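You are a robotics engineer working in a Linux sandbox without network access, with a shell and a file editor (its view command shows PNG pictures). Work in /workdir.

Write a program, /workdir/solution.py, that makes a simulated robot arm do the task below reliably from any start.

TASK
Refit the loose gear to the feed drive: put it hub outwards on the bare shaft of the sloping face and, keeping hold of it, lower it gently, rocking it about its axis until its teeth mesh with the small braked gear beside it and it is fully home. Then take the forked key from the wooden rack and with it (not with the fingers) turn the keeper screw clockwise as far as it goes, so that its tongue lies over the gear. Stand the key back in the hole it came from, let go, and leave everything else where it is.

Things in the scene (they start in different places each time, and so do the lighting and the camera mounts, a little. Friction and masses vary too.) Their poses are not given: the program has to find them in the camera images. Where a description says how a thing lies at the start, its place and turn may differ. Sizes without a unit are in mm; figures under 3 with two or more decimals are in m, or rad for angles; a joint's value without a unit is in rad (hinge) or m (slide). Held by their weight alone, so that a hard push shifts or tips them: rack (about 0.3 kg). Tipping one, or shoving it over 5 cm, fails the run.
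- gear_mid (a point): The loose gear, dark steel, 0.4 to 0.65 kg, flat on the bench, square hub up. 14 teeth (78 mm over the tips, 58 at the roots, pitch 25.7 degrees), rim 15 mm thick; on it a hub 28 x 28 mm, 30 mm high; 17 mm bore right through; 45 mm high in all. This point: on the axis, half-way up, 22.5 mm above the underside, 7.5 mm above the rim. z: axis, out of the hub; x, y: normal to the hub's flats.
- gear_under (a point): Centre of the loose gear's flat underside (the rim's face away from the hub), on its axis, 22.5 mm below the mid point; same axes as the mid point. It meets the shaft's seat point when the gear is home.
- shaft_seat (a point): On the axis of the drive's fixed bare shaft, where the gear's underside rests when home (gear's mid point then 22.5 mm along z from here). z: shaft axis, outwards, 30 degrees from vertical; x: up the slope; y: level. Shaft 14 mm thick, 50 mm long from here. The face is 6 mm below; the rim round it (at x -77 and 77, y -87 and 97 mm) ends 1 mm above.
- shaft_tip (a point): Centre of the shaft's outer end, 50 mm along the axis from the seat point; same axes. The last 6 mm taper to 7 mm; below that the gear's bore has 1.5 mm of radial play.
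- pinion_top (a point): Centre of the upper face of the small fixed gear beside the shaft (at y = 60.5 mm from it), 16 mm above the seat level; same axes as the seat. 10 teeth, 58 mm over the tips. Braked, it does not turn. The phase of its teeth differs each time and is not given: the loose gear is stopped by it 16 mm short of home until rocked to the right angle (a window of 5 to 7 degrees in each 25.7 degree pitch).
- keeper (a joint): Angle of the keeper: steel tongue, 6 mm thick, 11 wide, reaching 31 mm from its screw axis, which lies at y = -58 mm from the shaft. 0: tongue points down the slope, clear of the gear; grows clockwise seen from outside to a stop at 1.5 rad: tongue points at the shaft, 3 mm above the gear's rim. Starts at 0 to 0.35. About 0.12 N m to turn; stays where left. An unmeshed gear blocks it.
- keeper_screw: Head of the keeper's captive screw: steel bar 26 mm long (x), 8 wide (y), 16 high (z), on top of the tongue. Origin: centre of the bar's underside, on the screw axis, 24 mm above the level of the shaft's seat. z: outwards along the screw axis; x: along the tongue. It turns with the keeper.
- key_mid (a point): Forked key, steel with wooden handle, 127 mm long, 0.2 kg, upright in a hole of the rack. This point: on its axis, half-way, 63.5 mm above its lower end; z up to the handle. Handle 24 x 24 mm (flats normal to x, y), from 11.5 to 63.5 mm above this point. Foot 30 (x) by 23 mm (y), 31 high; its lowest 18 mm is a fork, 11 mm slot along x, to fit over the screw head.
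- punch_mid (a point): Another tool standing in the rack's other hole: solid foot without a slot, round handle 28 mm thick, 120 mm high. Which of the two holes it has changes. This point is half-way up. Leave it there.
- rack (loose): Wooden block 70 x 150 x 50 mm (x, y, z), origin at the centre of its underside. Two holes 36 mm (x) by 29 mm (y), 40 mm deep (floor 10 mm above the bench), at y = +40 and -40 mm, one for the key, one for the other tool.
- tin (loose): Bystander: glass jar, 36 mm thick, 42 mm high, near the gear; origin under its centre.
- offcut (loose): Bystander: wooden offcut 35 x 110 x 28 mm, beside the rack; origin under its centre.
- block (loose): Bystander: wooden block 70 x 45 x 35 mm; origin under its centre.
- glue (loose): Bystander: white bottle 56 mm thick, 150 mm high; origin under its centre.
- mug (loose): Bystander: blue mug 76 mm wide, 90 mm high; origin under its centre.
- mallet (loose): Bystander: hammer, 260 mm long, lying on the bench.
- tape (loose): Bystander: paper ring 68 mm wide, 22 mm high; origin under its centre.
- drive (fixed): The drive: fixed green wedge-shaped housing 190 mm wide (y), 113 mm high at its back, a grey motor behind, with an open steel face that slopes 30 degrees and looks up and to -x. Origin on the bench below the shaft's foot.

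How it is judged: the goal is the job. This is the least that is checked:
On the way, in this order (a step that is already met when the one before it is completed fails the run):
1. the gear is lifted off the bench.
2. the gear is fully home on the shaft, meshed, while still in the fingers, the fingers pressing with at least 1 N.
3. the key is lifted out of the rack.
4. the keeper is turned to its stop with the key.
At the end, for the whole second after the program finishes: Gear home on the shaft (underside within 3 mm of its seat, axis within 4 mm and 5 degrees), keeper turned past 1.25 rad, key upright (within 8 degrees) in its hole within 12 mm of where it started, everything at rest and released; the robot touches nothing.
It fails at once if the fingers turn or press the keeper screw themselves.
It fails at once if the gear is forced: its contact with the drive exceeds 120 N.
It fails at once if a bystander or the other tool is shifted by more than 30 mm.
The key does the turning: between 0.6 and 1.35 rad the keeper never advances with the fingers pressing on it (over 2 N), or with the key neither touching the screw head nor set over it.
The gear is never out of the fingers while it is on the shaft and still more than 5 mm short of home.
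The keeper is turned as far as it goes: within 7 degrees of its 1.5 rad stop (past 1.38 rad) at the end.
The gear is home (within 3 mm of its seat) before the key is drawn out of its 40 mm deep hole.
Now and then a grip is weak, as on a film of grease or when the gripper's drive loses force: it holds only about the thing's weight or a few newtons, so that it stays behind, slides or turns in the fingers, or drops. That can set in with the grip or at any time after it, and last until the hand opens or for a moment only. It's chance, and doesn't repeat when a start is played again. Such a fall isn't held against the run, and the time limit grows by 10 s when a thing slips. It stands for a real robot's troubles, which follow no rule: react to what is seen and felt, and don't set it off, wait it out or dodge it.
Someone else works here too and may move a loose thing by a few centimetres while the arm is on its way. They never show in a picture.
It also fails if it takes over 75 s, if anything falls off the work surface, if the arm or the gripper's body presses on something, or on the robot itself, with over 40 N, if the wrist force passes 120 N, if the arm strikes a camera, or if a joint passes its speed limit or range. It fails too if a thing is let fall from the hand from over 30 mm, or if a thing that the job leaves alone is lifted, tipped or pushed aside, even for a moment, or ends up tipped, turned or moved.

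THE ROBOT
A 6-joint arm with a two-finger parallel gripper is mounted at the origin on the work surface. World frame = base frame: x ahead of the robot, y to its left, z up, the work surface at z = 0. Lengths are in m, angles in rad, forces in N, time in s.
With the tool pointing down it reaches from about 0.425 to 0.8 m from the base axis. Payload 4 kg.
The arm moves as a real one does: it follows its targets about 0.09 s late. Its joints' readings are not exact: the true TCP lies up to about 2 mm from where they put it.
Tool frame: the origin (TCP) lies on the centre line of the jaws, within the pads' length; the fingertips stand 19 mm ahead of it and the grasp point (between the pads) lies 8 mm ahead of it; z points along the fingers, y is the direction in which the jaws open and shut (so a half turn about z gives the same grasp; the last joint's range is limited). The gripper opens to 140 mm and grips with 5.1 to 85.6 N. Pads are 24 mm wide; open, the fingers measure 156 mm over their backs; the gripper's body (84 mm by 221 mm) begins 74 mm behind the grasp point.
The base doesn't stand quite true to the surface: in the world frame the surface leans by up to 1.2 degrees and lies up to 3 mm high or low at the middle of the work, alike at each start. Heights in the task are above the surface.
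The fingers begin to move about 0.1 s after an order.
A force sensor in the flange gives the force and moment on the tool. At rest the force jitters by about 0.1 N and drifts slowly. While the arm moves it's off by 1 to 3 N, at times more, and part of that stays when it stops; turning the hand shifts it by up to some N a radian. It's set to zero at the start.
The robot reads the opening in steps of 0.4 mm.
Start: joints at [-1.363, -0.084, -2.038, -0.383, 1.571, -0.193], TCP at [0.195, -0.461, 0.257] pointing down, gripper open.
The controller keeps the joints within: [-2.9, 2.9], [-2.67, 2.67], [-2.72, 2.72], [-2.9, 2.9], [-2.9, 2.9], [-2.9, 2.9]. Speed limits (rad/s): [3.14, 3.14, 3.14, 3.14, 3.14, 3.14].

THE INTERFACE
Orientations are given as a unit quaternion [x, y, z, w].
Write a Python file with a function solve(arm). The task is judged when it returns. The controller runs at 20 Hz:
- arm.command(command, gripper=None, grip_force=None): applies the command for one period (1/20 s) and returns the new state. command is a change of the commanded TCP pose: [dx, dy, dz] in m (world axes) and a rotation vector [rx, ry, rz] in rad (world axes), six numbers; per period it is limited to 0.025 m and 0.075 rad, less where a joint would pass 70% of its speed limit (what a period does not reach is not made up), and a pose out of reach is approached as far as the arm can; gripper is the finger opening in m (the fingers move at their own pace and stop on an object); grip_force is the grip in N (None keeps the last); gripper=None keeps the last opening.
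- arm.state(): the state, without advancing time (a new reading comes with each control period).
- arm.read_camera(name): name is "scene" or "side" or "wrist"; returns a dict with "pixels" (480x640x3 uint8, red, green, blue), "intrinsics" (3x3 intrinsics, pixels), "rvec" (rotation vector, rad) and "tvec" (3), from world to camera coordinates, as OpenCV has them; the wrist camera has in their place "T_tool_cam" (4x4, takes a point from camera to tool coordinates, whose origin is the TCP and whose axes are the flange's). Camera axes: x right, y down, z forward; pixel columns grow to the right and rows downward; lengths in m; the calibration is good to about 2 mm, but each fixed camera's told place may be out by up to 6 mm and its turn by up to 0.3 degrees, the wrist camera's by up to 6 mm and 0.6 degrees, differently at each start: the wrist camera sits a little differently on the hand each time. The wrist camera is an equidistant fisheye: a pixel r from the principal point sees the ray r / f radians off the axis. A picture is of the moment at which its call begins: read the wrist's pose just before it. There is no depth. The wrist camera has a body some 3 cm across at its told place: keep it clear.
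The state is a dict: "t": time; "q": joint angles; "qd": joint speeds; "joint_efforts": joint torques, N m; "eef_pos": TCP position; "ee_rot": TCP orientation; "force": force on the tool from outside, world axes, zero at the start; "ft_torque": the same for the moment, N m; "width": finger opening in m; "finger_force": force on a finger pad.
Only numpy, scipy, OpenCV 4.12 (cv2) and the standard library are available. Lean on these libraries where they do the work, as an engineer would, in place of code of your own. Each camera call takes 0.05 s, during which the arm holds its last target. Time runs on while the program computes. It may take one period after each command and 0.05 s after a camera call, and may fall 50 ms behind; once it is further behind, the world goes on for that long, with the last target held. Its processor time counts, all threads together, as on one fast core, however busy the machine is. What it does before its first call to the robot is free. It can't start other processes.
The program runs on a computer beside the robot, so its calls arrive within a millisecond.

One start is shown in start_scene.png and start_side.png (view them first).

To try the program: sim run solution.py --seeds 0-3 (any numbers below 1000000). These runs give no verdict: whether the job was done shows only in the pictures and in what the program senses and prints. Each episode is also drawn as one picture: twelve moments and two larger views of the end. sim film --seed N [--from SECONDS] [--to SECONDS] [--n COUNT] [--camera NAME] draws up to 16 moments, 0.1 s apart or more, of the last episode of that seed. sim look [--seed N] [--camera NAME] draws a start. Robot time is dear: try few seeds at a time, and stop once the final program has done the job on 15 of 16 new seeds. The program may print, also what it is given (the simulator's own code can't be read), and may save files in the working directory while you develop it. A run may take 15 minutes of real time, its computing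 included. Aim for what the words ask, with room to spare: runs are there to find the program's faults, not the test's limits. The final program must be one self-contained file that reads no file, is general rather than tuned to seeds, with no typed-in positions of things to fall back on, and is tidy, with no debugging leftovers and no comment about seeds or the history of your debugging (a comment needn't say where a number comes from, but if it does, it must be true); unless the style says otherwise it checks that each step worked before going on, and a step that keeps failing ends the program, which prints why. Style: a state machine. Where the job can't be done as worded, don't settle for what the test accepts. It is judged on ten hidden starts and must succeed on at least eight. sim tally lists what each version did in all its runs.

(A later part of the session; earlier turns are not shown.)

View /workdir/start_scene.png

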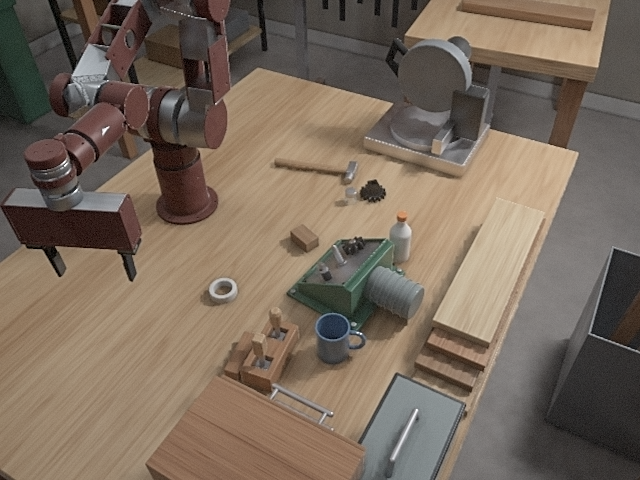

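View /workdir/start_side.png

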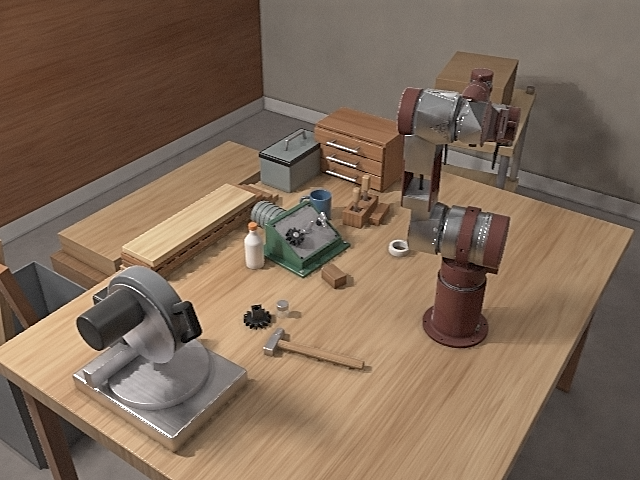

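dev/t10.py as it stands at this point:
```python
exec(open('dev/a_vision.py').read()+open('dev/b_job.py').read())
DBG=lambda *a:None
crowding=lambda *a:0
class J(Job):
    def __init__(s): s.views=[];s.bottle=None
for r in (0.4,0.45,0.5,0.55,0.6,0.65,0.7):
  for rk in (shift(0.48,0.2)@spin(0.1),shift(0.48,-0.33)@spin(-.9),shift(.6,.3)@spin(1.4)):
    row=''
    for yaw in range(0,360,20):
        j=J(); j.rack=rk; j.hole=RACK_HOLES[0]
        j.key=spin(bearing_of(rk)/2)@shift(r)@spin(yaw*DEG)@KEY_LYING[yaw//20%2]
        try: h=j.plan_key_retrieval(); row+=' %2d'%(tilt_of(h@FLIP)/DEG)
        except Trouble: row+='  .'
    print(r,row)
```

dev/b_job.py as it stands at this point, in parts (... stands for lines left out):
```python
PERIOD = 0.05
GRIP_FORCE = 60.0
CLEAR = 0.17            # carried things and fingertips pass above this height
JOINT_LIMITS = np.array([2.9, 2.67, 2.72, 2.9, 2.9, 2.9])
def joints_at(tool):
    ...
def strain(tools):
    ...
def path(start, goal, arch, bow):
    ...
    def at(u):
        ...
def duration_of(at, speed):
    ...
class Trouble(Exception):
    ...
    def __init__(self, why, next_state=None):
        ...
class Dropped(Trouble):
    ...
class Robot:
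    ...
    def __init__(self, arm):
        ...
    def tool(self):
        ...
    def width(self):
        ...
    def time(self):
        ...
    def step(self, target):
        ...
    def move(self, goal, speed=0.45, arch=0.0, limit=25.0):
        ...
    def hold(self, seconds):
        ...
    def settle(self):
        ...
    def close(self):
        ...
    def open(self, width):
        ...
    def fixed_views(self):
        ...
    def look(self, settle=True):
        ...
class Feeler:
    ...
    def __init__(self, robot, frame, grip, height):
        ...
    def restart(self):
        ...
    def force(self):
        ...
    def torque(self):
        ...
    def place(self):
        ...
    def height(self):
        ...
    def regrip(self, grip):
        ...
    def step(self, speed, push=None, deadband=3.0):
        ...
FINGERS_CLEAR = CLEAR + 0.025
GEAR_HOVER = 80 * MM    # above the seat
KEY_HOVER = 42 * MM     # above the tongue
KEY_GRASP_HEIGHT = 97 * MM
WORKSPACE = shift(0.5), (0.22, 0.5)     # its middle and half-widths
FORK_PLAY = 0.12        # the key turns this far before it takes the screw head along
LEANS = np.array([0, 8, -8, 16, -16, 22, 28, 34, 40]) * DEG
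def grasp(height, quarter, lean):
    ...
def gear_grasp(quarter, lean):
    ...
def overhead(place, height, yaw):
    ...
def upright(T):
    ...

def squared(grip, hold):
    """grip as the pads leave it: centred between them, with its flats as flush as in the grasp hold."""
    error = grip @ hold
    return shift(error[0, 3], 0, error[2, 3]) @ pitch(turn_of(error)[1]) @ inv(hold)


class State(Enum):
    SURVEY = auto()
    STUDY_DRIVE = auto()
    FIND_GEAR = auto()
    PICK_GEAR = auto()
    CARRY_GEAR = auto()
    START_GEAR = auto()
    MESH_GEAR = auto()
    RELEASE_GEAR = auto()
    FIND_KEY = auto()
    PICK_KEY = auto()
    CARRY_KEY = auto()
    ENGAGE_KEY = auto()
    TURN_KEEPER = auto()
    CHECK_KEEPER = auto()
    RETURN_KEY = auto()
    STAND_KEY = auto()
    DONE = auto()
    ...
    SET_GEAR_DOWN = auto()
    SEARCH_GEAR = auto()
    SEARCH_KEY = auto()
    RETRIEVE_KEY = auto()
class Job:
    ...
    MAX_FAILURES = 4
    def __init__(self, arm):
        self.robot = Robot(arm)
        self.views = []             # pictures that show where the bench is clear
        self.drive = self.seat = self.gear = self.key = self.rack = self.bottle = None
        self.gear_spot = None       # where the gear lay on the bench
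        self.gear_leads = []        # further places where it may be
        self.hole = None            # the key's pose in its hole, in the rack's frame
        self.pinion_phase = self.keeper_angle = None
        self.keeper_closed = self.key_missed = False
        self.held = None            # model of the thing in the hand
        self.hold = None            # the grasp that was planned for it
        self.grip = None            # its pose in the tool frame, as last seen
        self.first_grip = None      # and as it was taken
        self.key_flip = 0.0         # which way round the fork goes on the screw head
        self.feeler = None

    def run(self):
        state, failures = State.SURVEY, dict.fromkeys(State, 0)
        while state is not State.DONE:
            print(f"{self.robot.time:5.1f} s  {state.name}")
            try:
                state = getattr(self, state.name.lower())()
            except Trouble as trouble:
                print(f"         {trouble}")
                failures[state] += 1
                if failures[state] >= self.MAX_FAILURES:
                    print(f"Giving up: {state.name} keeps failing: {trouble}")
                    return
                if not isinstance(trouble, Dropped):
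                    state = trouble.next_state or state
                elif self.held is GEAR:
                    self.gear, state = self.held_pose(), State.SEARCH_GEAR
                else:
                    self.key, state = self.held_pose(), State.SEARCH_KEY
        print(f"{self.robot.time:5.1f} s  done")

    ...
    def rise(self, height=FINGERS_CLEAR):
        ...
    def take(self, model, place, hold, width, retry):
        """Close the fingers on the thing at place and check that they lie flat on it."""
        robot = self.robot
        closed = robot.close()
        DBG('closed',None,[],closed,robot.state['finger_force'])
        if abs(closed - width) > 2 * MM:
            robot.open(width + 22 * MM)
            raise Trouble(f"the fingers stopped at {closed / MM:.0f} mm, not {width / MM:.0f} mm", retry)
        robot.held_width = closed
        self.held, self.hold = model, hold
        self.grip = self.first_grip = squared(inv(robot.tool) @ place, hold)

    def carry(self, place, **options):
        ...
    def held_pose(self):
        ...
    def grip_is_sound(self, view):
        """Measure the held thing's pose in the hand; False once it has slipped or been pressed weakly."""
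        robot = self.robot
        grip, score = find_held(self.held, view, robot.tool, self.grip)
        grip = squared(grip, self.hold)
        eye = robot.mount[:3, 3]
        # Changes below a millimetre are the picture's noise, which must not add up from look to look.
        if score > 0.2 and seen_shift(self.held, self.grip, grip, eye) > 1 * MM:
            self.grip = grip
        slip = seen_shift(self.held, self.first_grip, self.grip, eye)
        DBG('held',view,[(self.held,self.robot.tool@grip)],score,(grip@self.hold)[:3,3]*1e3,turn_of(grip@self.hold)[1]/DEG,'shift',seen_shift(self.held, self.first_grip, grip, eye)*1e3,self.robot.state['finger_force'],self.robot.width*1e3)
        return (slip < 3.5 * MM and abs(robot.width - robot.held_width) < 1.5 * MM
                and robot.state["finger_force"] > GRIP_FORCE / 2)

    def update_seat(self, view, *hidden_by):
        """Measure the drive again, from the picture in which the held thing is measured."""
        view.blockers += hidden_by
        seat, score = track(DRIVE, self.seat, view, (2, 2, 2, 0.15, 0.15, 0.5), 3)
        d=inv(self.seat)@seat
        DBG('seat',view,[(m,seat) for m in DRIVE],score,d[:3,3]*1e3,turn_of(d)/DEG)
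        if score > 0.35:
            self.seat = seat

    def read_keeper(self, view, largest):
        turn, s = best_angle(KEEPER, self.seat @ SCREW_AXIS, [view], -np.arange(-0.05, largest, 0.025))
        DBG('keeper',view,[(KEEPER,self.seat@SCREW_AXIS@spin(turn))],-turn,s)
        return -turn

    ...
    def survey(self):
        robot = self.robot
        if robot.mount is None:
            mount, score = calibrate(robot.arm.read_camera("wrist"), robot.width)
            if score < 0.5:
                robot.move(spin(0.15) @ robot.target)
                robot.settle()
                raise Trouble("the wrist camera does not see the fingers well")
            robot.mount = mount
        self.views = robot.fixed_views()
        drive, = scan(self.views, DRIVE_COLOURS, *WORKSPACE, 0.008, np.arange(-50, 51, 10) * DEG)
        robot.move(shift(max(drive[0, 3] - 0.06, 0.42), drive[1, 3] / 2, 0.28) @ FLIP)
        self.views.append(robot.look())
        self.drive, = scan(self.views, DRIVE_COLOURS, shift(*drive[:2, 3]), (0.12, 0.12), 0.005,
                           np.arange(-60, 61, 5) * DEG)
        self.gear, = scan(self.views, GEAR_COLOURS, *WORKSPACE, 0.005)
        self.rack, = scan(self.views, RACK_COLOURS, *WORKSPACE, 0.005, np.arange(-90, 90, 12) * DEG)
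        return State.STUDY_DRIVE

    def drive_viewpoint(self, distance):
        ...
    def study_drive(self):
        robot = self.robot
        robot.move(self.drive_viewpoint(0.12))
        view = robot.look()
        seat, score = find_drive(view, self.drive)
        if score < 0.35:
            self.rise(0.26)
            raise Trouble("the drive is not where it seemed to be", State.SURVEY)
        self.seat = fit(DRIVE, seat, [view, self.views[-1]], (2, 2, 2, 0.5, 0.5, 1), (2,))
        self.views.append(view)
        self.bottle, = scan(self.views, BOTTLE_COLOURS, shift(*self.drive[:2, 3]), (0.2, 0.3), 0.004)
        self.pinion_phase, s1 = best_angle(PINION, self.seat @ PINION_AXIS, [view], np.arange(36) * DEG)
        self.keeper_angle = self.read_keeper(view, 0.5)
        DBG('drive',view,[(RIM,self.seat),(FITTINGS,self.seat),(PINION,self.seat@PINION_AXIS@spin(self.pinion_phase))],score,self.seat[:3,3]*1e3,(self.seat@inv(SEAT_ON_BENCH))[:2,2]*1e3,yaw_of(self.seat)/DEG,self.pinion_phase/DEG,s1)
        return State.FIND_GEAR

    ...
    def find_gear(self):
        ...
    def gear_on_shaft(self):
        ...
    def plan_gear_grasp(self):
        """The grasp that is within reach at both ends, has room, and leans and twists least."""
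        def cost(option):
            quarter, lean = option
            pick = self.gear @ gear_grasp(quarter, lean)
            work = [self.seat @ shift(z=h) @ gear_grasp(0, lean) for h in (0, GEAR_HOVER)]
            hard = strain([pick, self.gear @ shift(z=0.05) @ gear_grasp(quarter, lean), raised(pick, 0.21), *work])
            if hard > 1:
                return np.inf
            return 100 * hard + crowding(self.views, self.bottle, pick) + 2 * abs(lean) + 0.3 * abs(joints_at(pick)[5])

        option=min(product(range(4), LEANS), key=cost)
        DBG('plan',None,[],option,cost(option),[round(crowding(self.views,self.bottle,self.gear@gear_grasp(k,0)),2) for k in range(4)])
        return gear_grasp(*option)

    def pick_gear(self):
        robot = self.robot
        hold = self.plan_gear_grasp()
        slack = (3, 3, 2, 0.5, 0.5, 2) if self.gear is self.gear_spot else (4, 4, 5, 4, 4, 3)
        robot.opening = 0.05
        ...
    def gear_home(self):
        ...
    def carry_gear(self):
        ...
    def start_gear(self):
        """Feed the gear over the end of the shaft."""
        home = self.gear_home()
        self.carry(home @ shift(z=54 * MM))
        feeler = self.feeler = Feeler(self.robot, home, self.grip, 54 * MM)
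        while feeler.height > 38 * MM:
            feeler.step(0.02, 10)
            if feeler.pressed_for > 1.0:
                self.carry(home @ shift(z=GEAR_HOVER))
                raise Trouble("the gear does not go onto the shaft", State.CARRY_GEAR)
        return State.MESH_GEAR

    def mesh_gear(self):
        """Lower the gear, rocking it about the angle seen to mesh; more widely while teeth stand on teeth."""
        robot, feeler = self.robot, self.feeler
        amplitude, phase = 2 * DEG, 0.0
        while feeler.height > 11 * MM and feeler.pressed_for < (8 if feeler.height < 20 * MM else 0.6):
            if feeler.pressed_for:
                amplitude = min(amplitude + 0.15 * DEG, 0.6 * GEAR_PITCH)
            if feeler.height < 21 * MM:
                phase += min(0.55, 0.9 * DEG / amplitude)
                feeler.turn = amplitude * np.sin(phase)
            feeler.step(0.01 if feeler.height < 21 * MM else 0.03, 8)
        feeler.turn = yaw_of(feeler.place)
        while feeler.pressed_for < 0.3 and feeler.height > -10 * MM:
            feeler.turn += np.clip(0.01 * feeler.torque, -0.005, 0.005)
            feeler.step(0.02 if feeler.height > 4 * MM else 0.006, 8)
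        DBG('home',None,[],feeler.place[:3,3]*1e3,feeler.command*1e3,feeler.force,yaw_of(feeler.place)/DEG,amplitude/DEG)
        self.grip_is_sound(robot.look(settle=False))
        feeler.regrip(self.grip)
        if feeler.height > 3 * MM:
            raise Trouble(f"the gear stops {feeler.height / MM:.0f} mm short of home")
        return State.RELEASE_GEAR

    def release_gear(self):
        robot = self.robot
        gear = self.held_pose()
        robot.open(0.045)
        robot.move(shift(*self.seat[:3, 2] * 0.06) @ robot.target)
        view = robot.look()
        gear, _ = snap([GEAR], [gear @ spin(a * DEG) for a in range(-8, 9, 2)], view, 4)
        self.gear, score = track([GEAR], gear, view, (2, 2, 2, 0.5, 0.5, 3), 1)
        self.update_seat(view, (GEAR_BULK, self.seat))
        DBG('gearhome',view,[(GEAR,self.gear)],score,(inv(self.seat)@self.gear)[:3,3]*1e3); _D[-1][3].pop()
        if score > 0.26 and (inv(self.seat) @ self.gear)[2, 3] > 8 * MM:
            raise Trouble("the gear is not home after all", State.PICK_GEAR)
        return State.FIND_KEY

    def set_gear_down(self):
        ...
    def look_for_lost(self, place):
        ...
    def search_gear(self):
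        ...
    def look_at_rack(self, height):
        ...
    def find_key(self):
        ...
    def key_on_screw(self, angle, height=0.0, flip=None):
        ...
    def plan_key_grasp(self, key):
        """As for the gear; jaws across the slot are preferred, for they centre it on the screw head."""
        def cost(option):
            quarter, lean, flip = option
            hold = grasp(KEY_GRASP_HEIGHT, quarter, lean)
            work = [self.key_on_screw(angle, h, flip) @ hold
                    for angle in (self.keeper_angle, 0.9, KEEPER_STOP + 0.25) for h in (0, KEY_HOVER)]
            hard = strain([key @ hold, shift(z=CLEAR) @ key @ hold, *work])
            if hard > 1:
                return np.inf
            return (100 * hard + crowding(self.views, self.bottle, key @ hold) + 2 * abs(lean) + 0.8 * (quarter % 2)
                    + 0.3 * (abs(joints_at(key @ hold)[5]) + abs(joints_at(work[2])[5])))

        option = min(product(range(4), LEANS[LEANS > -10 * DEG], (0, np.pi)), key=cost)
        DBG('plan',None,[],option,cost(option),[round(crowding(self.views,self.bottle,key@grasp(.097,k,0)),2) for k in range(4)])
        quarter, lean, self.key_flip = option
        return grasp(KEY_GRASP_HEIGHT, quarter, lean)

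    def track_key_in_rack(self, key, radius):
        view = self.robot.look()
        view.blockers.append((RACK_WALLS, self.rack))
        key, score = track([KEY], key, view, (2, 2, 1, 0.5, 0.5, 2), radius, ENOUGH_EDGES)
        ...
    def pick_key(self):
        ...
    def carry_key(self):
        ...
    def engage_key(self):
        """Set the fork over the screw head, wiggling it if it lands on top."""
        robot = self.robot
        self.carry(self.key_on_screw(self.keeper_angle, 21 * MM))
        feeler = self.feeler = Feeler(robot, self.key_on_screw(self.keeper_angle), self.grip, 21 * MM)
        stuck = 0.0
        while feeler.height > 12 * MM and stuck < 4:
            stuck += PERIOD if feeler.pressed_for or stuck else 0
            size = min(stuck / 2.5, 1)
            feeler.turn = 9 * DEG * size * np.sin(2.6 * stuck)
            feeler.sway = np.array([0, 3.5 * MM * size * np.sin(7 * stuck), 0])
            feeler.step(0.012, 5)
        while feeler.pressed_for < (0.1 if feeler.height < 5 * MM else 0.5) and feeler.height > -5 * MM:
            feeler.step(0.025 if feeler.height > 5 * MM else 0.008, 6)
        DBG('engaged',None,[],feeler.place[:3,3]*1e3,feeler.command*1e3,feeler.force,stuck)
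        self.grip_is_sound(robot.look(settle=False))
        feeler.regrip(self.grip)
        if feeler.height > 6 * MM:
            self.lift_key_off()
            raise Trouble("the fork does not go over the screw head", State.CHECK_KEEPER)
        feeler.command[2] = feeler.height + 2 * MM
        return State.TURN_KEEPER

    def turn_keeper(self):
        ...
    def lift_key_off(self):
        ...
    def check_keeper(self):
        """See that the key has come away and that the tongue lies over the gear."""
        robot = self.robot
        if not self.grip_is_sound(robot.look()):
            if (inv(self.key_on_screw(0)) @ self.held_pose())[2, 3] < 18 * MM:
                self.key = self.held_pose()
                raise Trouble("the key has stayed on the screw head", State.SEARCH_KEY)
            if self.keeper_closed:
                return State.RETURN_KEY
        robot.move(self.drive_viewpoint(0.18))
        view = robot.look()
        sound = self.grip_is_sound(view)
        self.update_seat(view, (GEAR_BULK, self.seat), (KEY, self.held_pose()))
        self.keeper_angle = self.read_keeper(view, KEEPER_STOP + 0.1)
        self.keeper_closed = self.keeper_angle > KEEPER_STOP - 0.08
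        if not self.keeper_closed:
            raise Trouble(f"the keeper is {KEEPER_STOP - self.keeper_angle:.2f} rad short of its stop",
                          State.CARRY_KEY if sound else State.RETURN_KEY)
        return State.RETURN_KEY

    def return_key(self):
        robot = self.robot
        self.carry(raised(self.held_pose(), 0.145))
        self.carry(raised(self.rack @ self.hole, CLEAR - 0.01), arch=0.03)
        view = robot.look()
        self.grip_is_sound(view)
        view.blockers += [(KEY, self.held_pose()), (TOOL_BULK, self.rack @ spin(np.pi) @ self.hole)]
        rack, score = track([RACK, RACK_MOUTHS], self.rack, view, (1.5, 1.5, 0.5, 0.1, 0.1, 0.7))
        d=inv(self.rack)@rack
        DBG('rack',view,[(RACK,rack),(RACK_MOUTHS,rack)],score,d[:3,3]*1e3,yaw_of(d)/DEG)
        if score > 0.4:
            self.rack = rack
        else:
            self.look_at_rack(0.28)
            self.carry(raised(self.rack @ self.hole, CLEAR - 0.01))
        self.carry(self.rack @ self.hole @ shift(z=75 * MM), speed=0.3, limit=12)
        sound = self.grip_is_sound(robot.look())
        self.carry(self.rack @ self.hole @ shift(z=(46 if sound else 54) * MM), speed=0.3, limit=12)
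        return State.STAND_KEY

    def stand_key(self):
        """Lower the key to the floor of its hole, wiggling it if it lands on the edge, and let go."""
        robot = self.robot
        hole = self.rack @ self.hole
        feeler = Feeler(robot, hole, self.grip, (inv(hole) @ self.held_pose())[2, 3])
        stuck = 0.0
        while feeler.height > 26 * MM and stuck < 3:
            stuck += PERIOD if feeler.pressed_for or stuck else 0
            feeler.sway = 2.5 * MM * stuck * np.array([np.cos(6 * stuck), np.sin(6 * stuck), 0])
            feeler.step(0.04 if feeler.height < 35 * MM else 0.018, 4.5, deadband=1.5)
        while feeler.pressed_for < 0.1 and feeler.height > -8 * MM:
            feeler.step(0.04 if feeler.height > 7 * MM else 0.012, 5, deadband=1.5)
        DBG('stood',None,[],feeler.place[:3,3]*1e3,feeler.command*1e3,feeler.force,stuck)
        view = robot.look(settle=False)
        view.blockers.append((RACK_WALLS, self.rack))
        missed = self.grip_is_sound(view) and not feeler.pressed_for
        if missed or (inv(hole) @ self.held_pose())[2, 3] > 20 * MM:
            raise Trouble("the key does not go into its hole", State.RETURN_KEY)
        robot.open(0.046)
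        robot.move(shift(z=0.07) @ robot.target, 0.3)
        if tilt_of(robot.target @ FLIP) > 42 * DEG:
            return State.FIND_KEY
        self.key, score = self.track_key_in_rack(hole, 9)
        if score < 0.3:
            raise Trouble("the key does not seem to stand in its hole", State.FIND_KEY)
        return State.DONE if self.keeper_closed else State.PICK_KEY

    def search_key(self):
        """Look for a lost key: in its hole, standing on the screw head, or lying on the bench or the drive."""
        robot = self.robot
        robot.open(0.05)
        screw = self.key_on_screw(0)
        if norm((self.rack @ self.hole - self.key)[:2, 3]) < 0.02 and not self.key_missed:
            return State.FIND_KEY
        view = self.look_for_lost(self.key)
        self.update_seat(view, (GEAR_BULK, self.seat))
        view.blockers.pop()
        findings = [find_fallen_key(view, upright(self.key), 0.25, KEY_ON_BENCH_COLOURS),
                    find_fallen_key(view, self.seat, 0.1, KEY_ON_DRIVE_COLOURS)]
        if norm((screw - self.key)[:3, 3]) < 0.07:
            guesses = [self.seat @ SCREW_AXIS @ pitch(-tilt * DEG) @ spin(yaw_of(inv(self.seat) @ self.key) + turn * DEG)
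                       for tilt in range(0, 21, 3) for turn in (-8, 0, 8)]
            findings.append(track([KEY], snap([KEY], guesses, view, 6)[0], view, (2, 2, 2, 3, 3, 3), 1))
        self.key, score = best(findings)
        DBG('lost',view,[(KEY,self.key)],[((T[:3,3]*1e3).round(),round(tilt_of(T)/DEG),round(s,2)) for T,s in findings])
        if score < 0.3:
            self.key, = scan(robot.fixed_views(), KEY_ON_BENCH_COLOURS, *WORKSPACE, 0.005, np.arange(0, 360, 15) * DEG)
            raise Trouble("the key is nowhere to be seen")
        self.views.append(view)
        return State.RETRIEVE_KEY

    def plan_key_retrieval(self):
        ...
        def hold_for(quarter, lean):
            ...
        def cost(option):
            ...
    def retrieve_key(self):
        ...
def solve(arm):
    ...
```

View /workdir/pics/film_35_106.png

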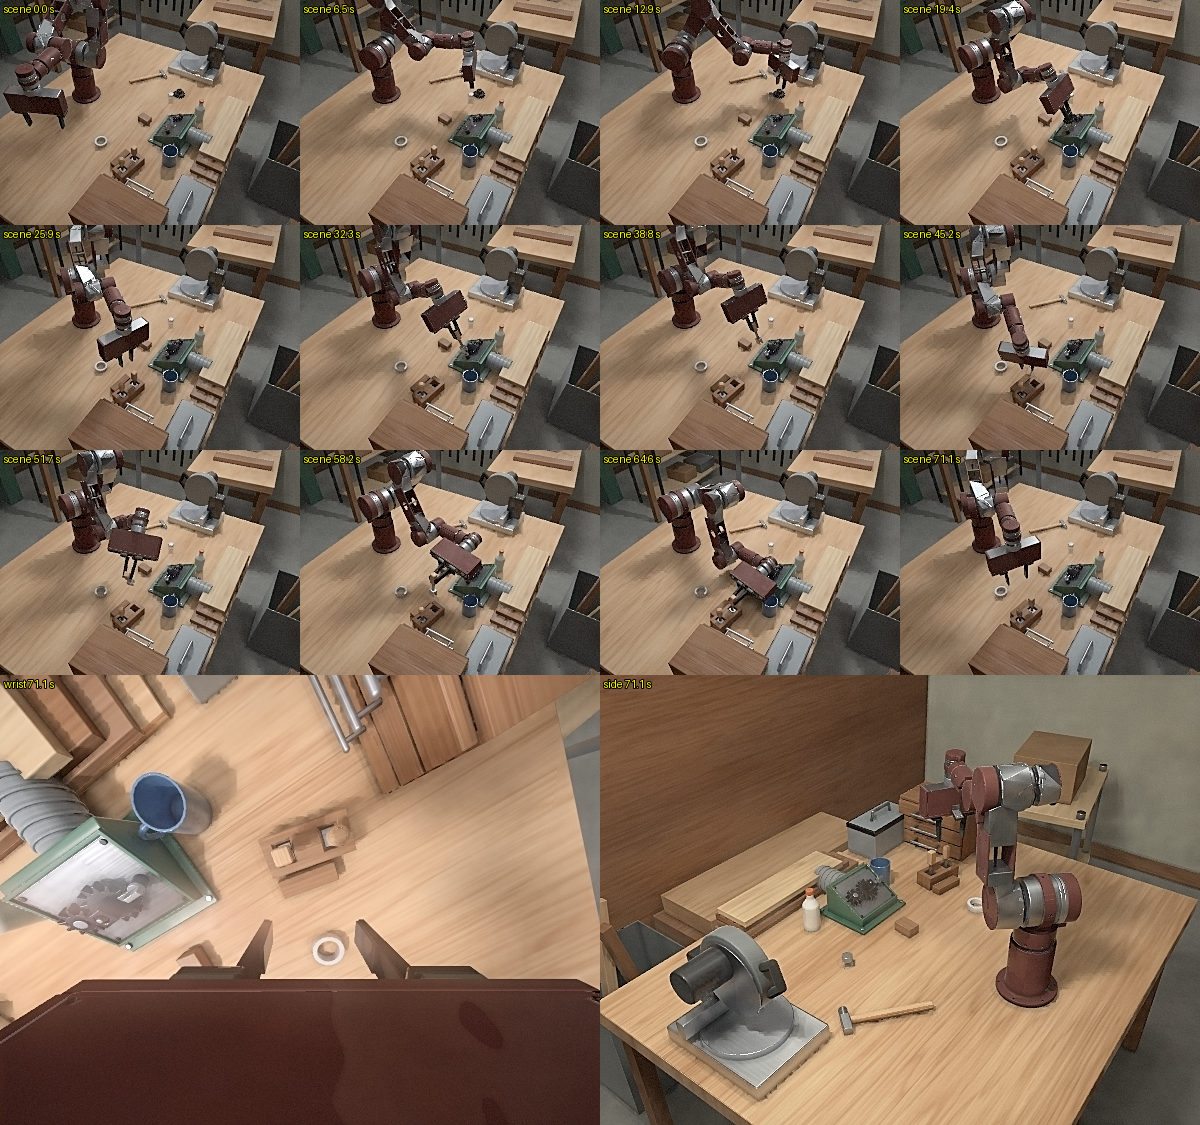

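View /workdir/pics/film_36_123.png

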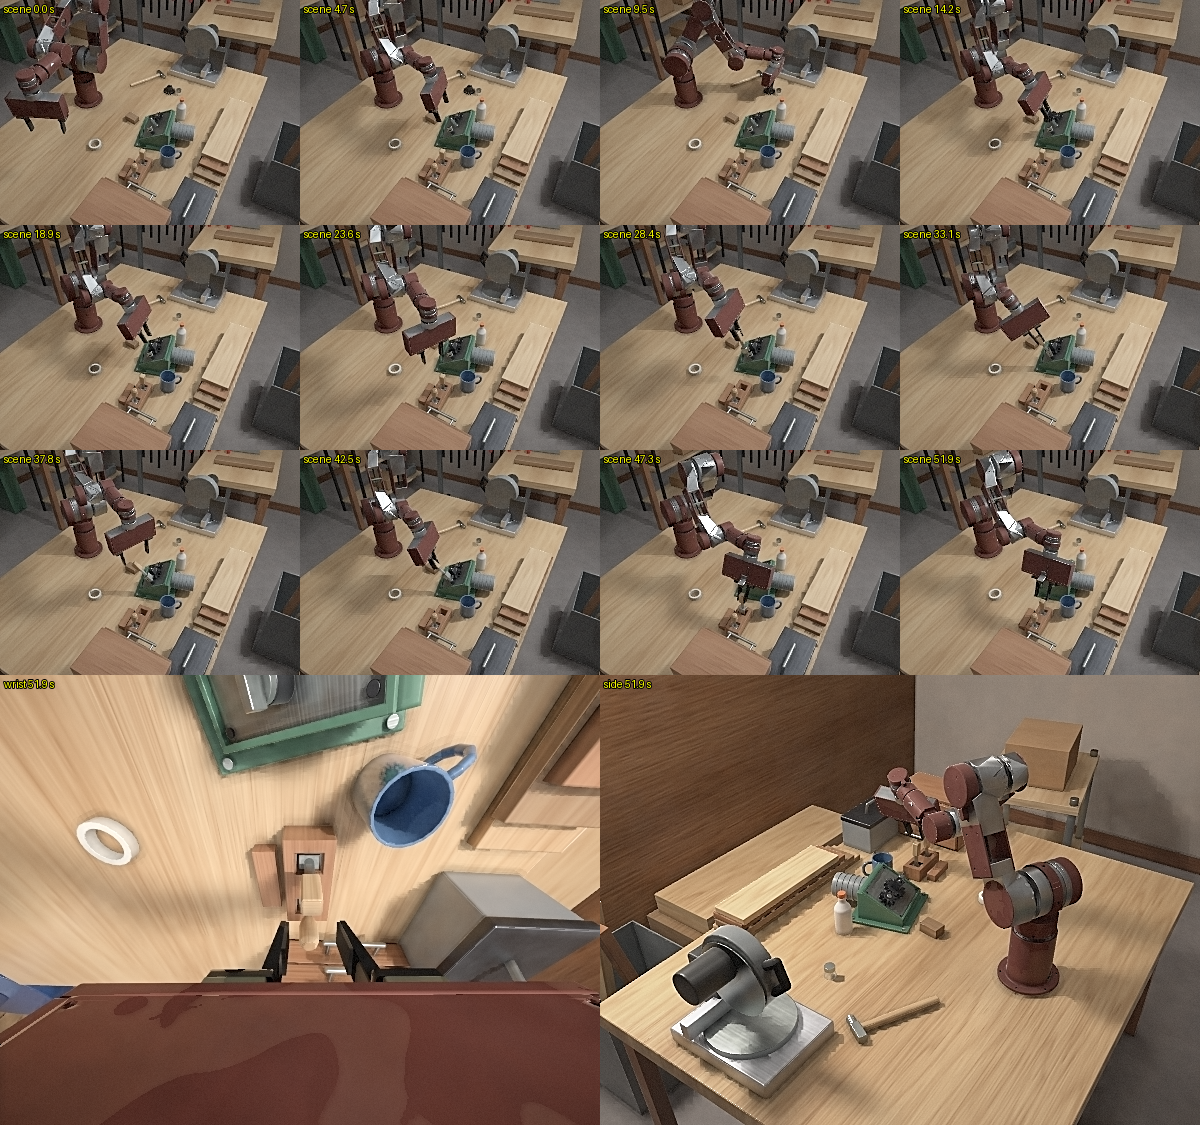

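```bash
cd /workdir; python3 - <<'EOF'
a=open('dev/a_vision.py').read(); b=open('dev/b_job.py').read()
def rep(s,old,new,n=1):
    assert s.count(old)==n,(s.count(old),old); return s.replace(old,new)
b=rep(b,"stuck += PERIOD if feeler.pressed_for or stuck else 0","stuck += PERIOD if feeler.pressed_for else 0",2)
b=rep(b,'''    def update_seat(self''','''    def remeasure_feed(self):
        """Correct the feeler for any sliding of the held thing in the fingers."""
        self.grip_is_sound(self.robot.look(settle=False))
        self.feeler.regrip(self.grip)

    def update_seat(self''')
b=rep(b,'''        self.grip_is_sound(robot.look(settle=False))
        feeler.regrip(self.grip)
''','''        self.remeasure_feed()
''',2)
b=rep(b,'''        robot, feeler = self.robot, self.feeler
        amplitude, phase = 2 * DEG, 0.0
''','''        feeler = self.feeler
        amplitude, phase, remeasured = 2 * DEG, 0.0, False
''')
b=rep(b,'''            if feeler.pressed_for:
                amplitude =''','''            if feeler.pressed_for > 0.3 and not remeasured:
                self.remeasure_feed()
                remeasured = True
            if feeler.pressed_for:
                amplitude =''')
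b=rep(b,'''        robot = self.robot
        self.carry(self.key_on_screw(self.keeper_angle, 21 * MM))
        feeler = self.feeler = Feeler(robot,''','''        self.carry(self.key_on_screw(self.keeper_angle, 21 * MM))
        feeler = self.feeler = Feeler(self.robot,''')
b=rep(b,'''        self.update_seat(view, (GEAR_BULK, self.seat))
        view.blockers.pop()
''','''        self.update_seat(view)
''')
b=rep(b,'''        self.gear, = scan(self.views, GEAR_COLOURS, *WORKSPACE, 0.005)
''','''        self.gear = self.gear_spot = scan(self.views, GEAR_COLOURS, *WORKSPACE, 0.005)[0]
''')
b=rep(b,"        d=inv(self.seat)@seat\n        DBG('seat',view,[(m,seat) for m in DRIVE],score,d[:3,3]*1e3,turn_of(d)/DEG)","        DBG('seat',view,[(m,seat) for m in DRIVE],score,(inv(self.seat)@seat)[:3,3]*1e3)")
b=rep(b,"        d=inv(self.rack)@rack\n        DBG('rack',view,[(RACK,rack),(RACK_MOUTHS,rack)],score,d[:3,3]*1e3,yaw_of(d)/DEG)","        DBG('rack',view,[(RACK,rack),(RACK_MOUTHS,rack)],score,(inv(self.rack)@rack)[:3,3]*1e3)")
b=rep(b,"turn, s = best_angle","turn, _ = best_angle"); b=rep(b,"-turn,s)","-turn,_)")
b=rep(b,"self.pinion_phase, s1 =","self.pinion_phase, _ ="); b=rep(b,"/DEG,s1)","/DEG,_)")
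b=rep(b,'''        option=min(product(range(4), LEANS), key=cost)
        DBG('plan',None,[],option,cost(option),[round(crowding(self.views,self.bottle,self.gear@gear_grasp(k,0)),2) for k in range(4)])
        return gear_grasp(*option)
''','''        DBG('plan',None,[],min(product(range(4), LEANS), key=cost))
        return gear_grasp(*min(product(range(4), LEANS), key=cost))
''')
b=rep(b,'''        option = min(product(range(4), LEANS[LEANS > -10 * DEG], (0, np.pi)), key=cost)
        DBG('plan',None,[],option,cost(option),[round(crowding(self.views,self.bottle,key@grasp(.097,k,0)),2) for k in range(4)])
        quarter, lean, self.key_flip = option
''','''        quarter, lean, self.key_flip = min(product(range(4), LEANS[LEANS > -10 * DEG], (0, np.pi)), key=cost)
        DBG('plan',None,[],quarter,lean,self.key_flip)
''')
b=rep(b,'''        self.keeper_closed = self.key_missed = False
''','''        self.keeper_closed = False
        self.key_missed = False     # the last look into the key's hole found it empty
''')
b=rep(b,'''            print(f"{self.robot.time:5.1f} s  {state.name}")
''','''            print(f"{self.robot.time:5.1f} s  {state.name}")
''')
b=rep(b,'''                print(f"         {trouble}")
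''','''                note(trouble)
''')
b=rep(b,'''class State(Enum):''','''def note(message):
    print(f"{'':9}{message}")


class State(Enum):''')
b=rep(b,'''short of home")
        return State.RELEASE_GEAR''','''short of home")
        note(f"the gear bears on its seat, at a measured height of {feeler.height / MM:.1f} mm")
        return State.RELEASE_GEAR''')
b=rep(b,'''        self.keeper_closed = self.keeper_angle > KEEPER_STOP - 0.08
''','''        note(f"the keeper is seen {abs(KEEPER_STOP - self.keeper_angle) / DEG:.0f} degrees from its stop")
        self.keeper_closed = self.keeper_angle > KEEPER_STOP - 0.08
''')
b=rep(b,'''            raise Trouble(f"the keeper is {KEEPER_STOP - self.keeper_angle:.2f} rad short of its stop",
                          State.CARRY_KEY if sound else State.RETURN_KEY)''','''            raise Trouble("the keeper is not closed", State.CARRY_KEY if sound else State.RETURN_KEY)''')
b=rep(b,'''does not seem to stand in its hole", State.FIND_KEY)
''','''does not seem to stand in its hole", State.FIND_KEY)
        note(f"the key is seen {norm((self.key - hole)[:2, 3]) / MM:.1f} mm from the middle of its hole")
''')
open('dev/a_vision.py','w').write(a); open('dev/b_job.py','w').write(b)
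EOF
cat > dev/build.sh <<'EOF'
cd /workdir; cat dev/a_vision.py dev/b_job.py | grep -v "DBG(" > solution.py
python3 -m py_compile solution.py; awk 'length>120{print FILENAME": "FNR": "length}' solution.py; wc -l solution.py
EOF
bash dev/build.sh; python3 -m pyflakes solution.py 2>&1 | head; python3 - <<'EOF'
import re,collections
s=open('/workdir/solution.py').read()
c=collections.Counter(re.findall(r'[A-Za-z_]\w*',s))
print([n for n in re.findall(r'^\s*(?:def|class) (\w+)|^([A-Z_]+) =',s,re.M) if c[n[0] or n[1]]<2 and not c[(n[0] or n[1]).upper()]])
print([n for n in re.findall(r'^([A-Z_]+) =',s,re.M) if c[n]<2])
EOF
sim run solution.py --seeds 2001-2004
```

```text
solution.py: 1093: 121
solution.py: 1480: 121
1536 solution.py
[('solve', '')]
[]
seed 2001: ran (44.76 s, 2.16 s of it while the program computed)
  peaks (forces smoothed over 0.04 s; joint_speed as a share of its limit): {'wrist_N': 10.32, 'joint_speed': 0.54}
  printed:
      0.0 s  SURVEY
      3.3 s  STUDY_DRIVE
      5.0 s  FIND_GEAR
      7.0 s  PICK_GEAR
     10.8 s  CARRY_GEAR
     13.9 s  START_GEAR
     15.6 s  MESH_GEAR
             the gear bears on its seat, at a measured height of -0.1 mm
     18.2 s  RELEASE_GEAR
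     19.4 s  FIND_KEY
     21.7 s  PICK_KEY
     24.7 s  CARRY_KEY
     27.4 s  ENGAGE_KEY
     29.8 s  TURN_KEEPER
     33.6 s  CHECK_KEEPER
             the keeper is seen 2 degrees from its stop
     36.0 s  RETURN_KEY
     40.0 s  STAND_KEY
             the key is seen 0.8 mm from the middle of its hole
     43.4 s  done
seed 2002: ran (62.43 s, 2.93 s of it while the program computed)
  peaks (forces smoothed over 0.04 s; joint_speed as a share of its limit): {'wrist_N': 8.91, 'joint_speed': 0.54}
  printed:
      0.0 s  SURVEY
      4.0 s  STUDY_DRIVE
      6.1 s  FIND_GEAR
      8.5 s  PICK_GEAR
     12.0 s  CARRY_GEAR
     14.5 s  START_GEAR
     16.3 s  MESH_GEAR
             the gear bears on its seat, at a measured height of 0.5 mm
     18.8 s  RELEASE_GEAR
     20.0 s  FIND_KEY
     22.1 s  PICK_KEY
     25.4 s  CARRY_KEY
     28.6 s  ENGAGE_KEY
     30.6 s  TURN_KEEPER
     34.0 s  CHECK_KEEPER
             the keeper is seen 2 degrees from its stop
     36.4 s  RETURN_KEY
     40.2 s  STAND_KEY
             the key does not go into its hole
     43.1 s  RETURN_KEY
     46.2 s  STAND_KEY
             the key does not go into its hole
     49.1 s  RETURN_KEY
     52.2 s  STAND_KEY
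             the key does not go into its hole
     55.1 s  RETURN_KEY
     58.2 s  STAND_KEY
             the key does not go into its hole
    Giving up: STAND_KEY keeps failing: the key does not go into its hole
seed 2003: ran (43.65 s, 2.7 s of it while the program computed)
  peaks (forces smoothed over 0.04 s; joint_speed as a share of its limit): {'wrist_N': 9.43, 'joint_speed': 0.55}
  printed:
      0.0 s  SURVEY
      3.7 s  STUDY_DRIVE
      5.5 s  FIND_GEAR
      7.7 s  PICK_GEAR
     11.1 s  CARRY_GEAR
     13.6 s  START_GEAR
     15.5 s  MESH_GEAR
             the gear bears on its seat, at a measured height of 0.9 mm
     17.9 s  RELEASE_GEAR
     19.2 s  FIND_KEY
     21.8 s  PICK_KEY
     24.9 s  CARRY_KEY
     27.5 s  ENGAGE_KEY
     29.7 s  TURN_KEEPER
     33.4 s  CHECK_KEEPER
             the keeper is seen 0 degrees from its stop
     35.8 s  RETURN_KEY
     38.8 s  STAND_KEY
             the key is seen 0.8 mm from the middle of its hole
     42.3 s  done
seed 2004: ran (44.21 s, 2.31 s of it while the program computed)
  peaks (forces smoothed over 0.04 s; joint_speed as a share of its limit): {'wrist_N': 9.14, 'joint_speed': 0.51}
  printed:
      0.0 s  SURVEY
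      3.9 s  STUDY_DRIVE
      6.0 s  FIND_GEAR
      8.2 s  PICK_GEAR
     11.9 s  CARRY_GEAR
     14.3 s  START_GEAR
     15.9 s  MESH_GEAR
             the gear bears on its seat, at a measured height of -0.8 mm
     18.7 s  RELEASE_GEAR
     19.9 s  FIND_KEY
     21.9 s  PICK_KEY
     25.0 s  CARRY_KEY
     27.5 s  ENGAGE_KEY
     29.8 s  TURN_KEEPER
     33.4 s  CHECK_KEEPER
             the keeper is seen 2 degrees from its stop
     35.9 s  RETURN_KEY
     39.2 s  STAND_KEY
             the key is seen 1.6 mm from the middle of its hole
     42.9 s  done
seed 2001 drawn, picture: /workdir/pics/film_40_2001.png
seed 2002 drawn, picture: /workdir/pics/film_40_2002.png
seed 2003 drawn, picture: /workdir/pics/film_40_2003.png
seed 2004 drawn, picture: /workdir/pics/film_40_2004.png
4 run
```

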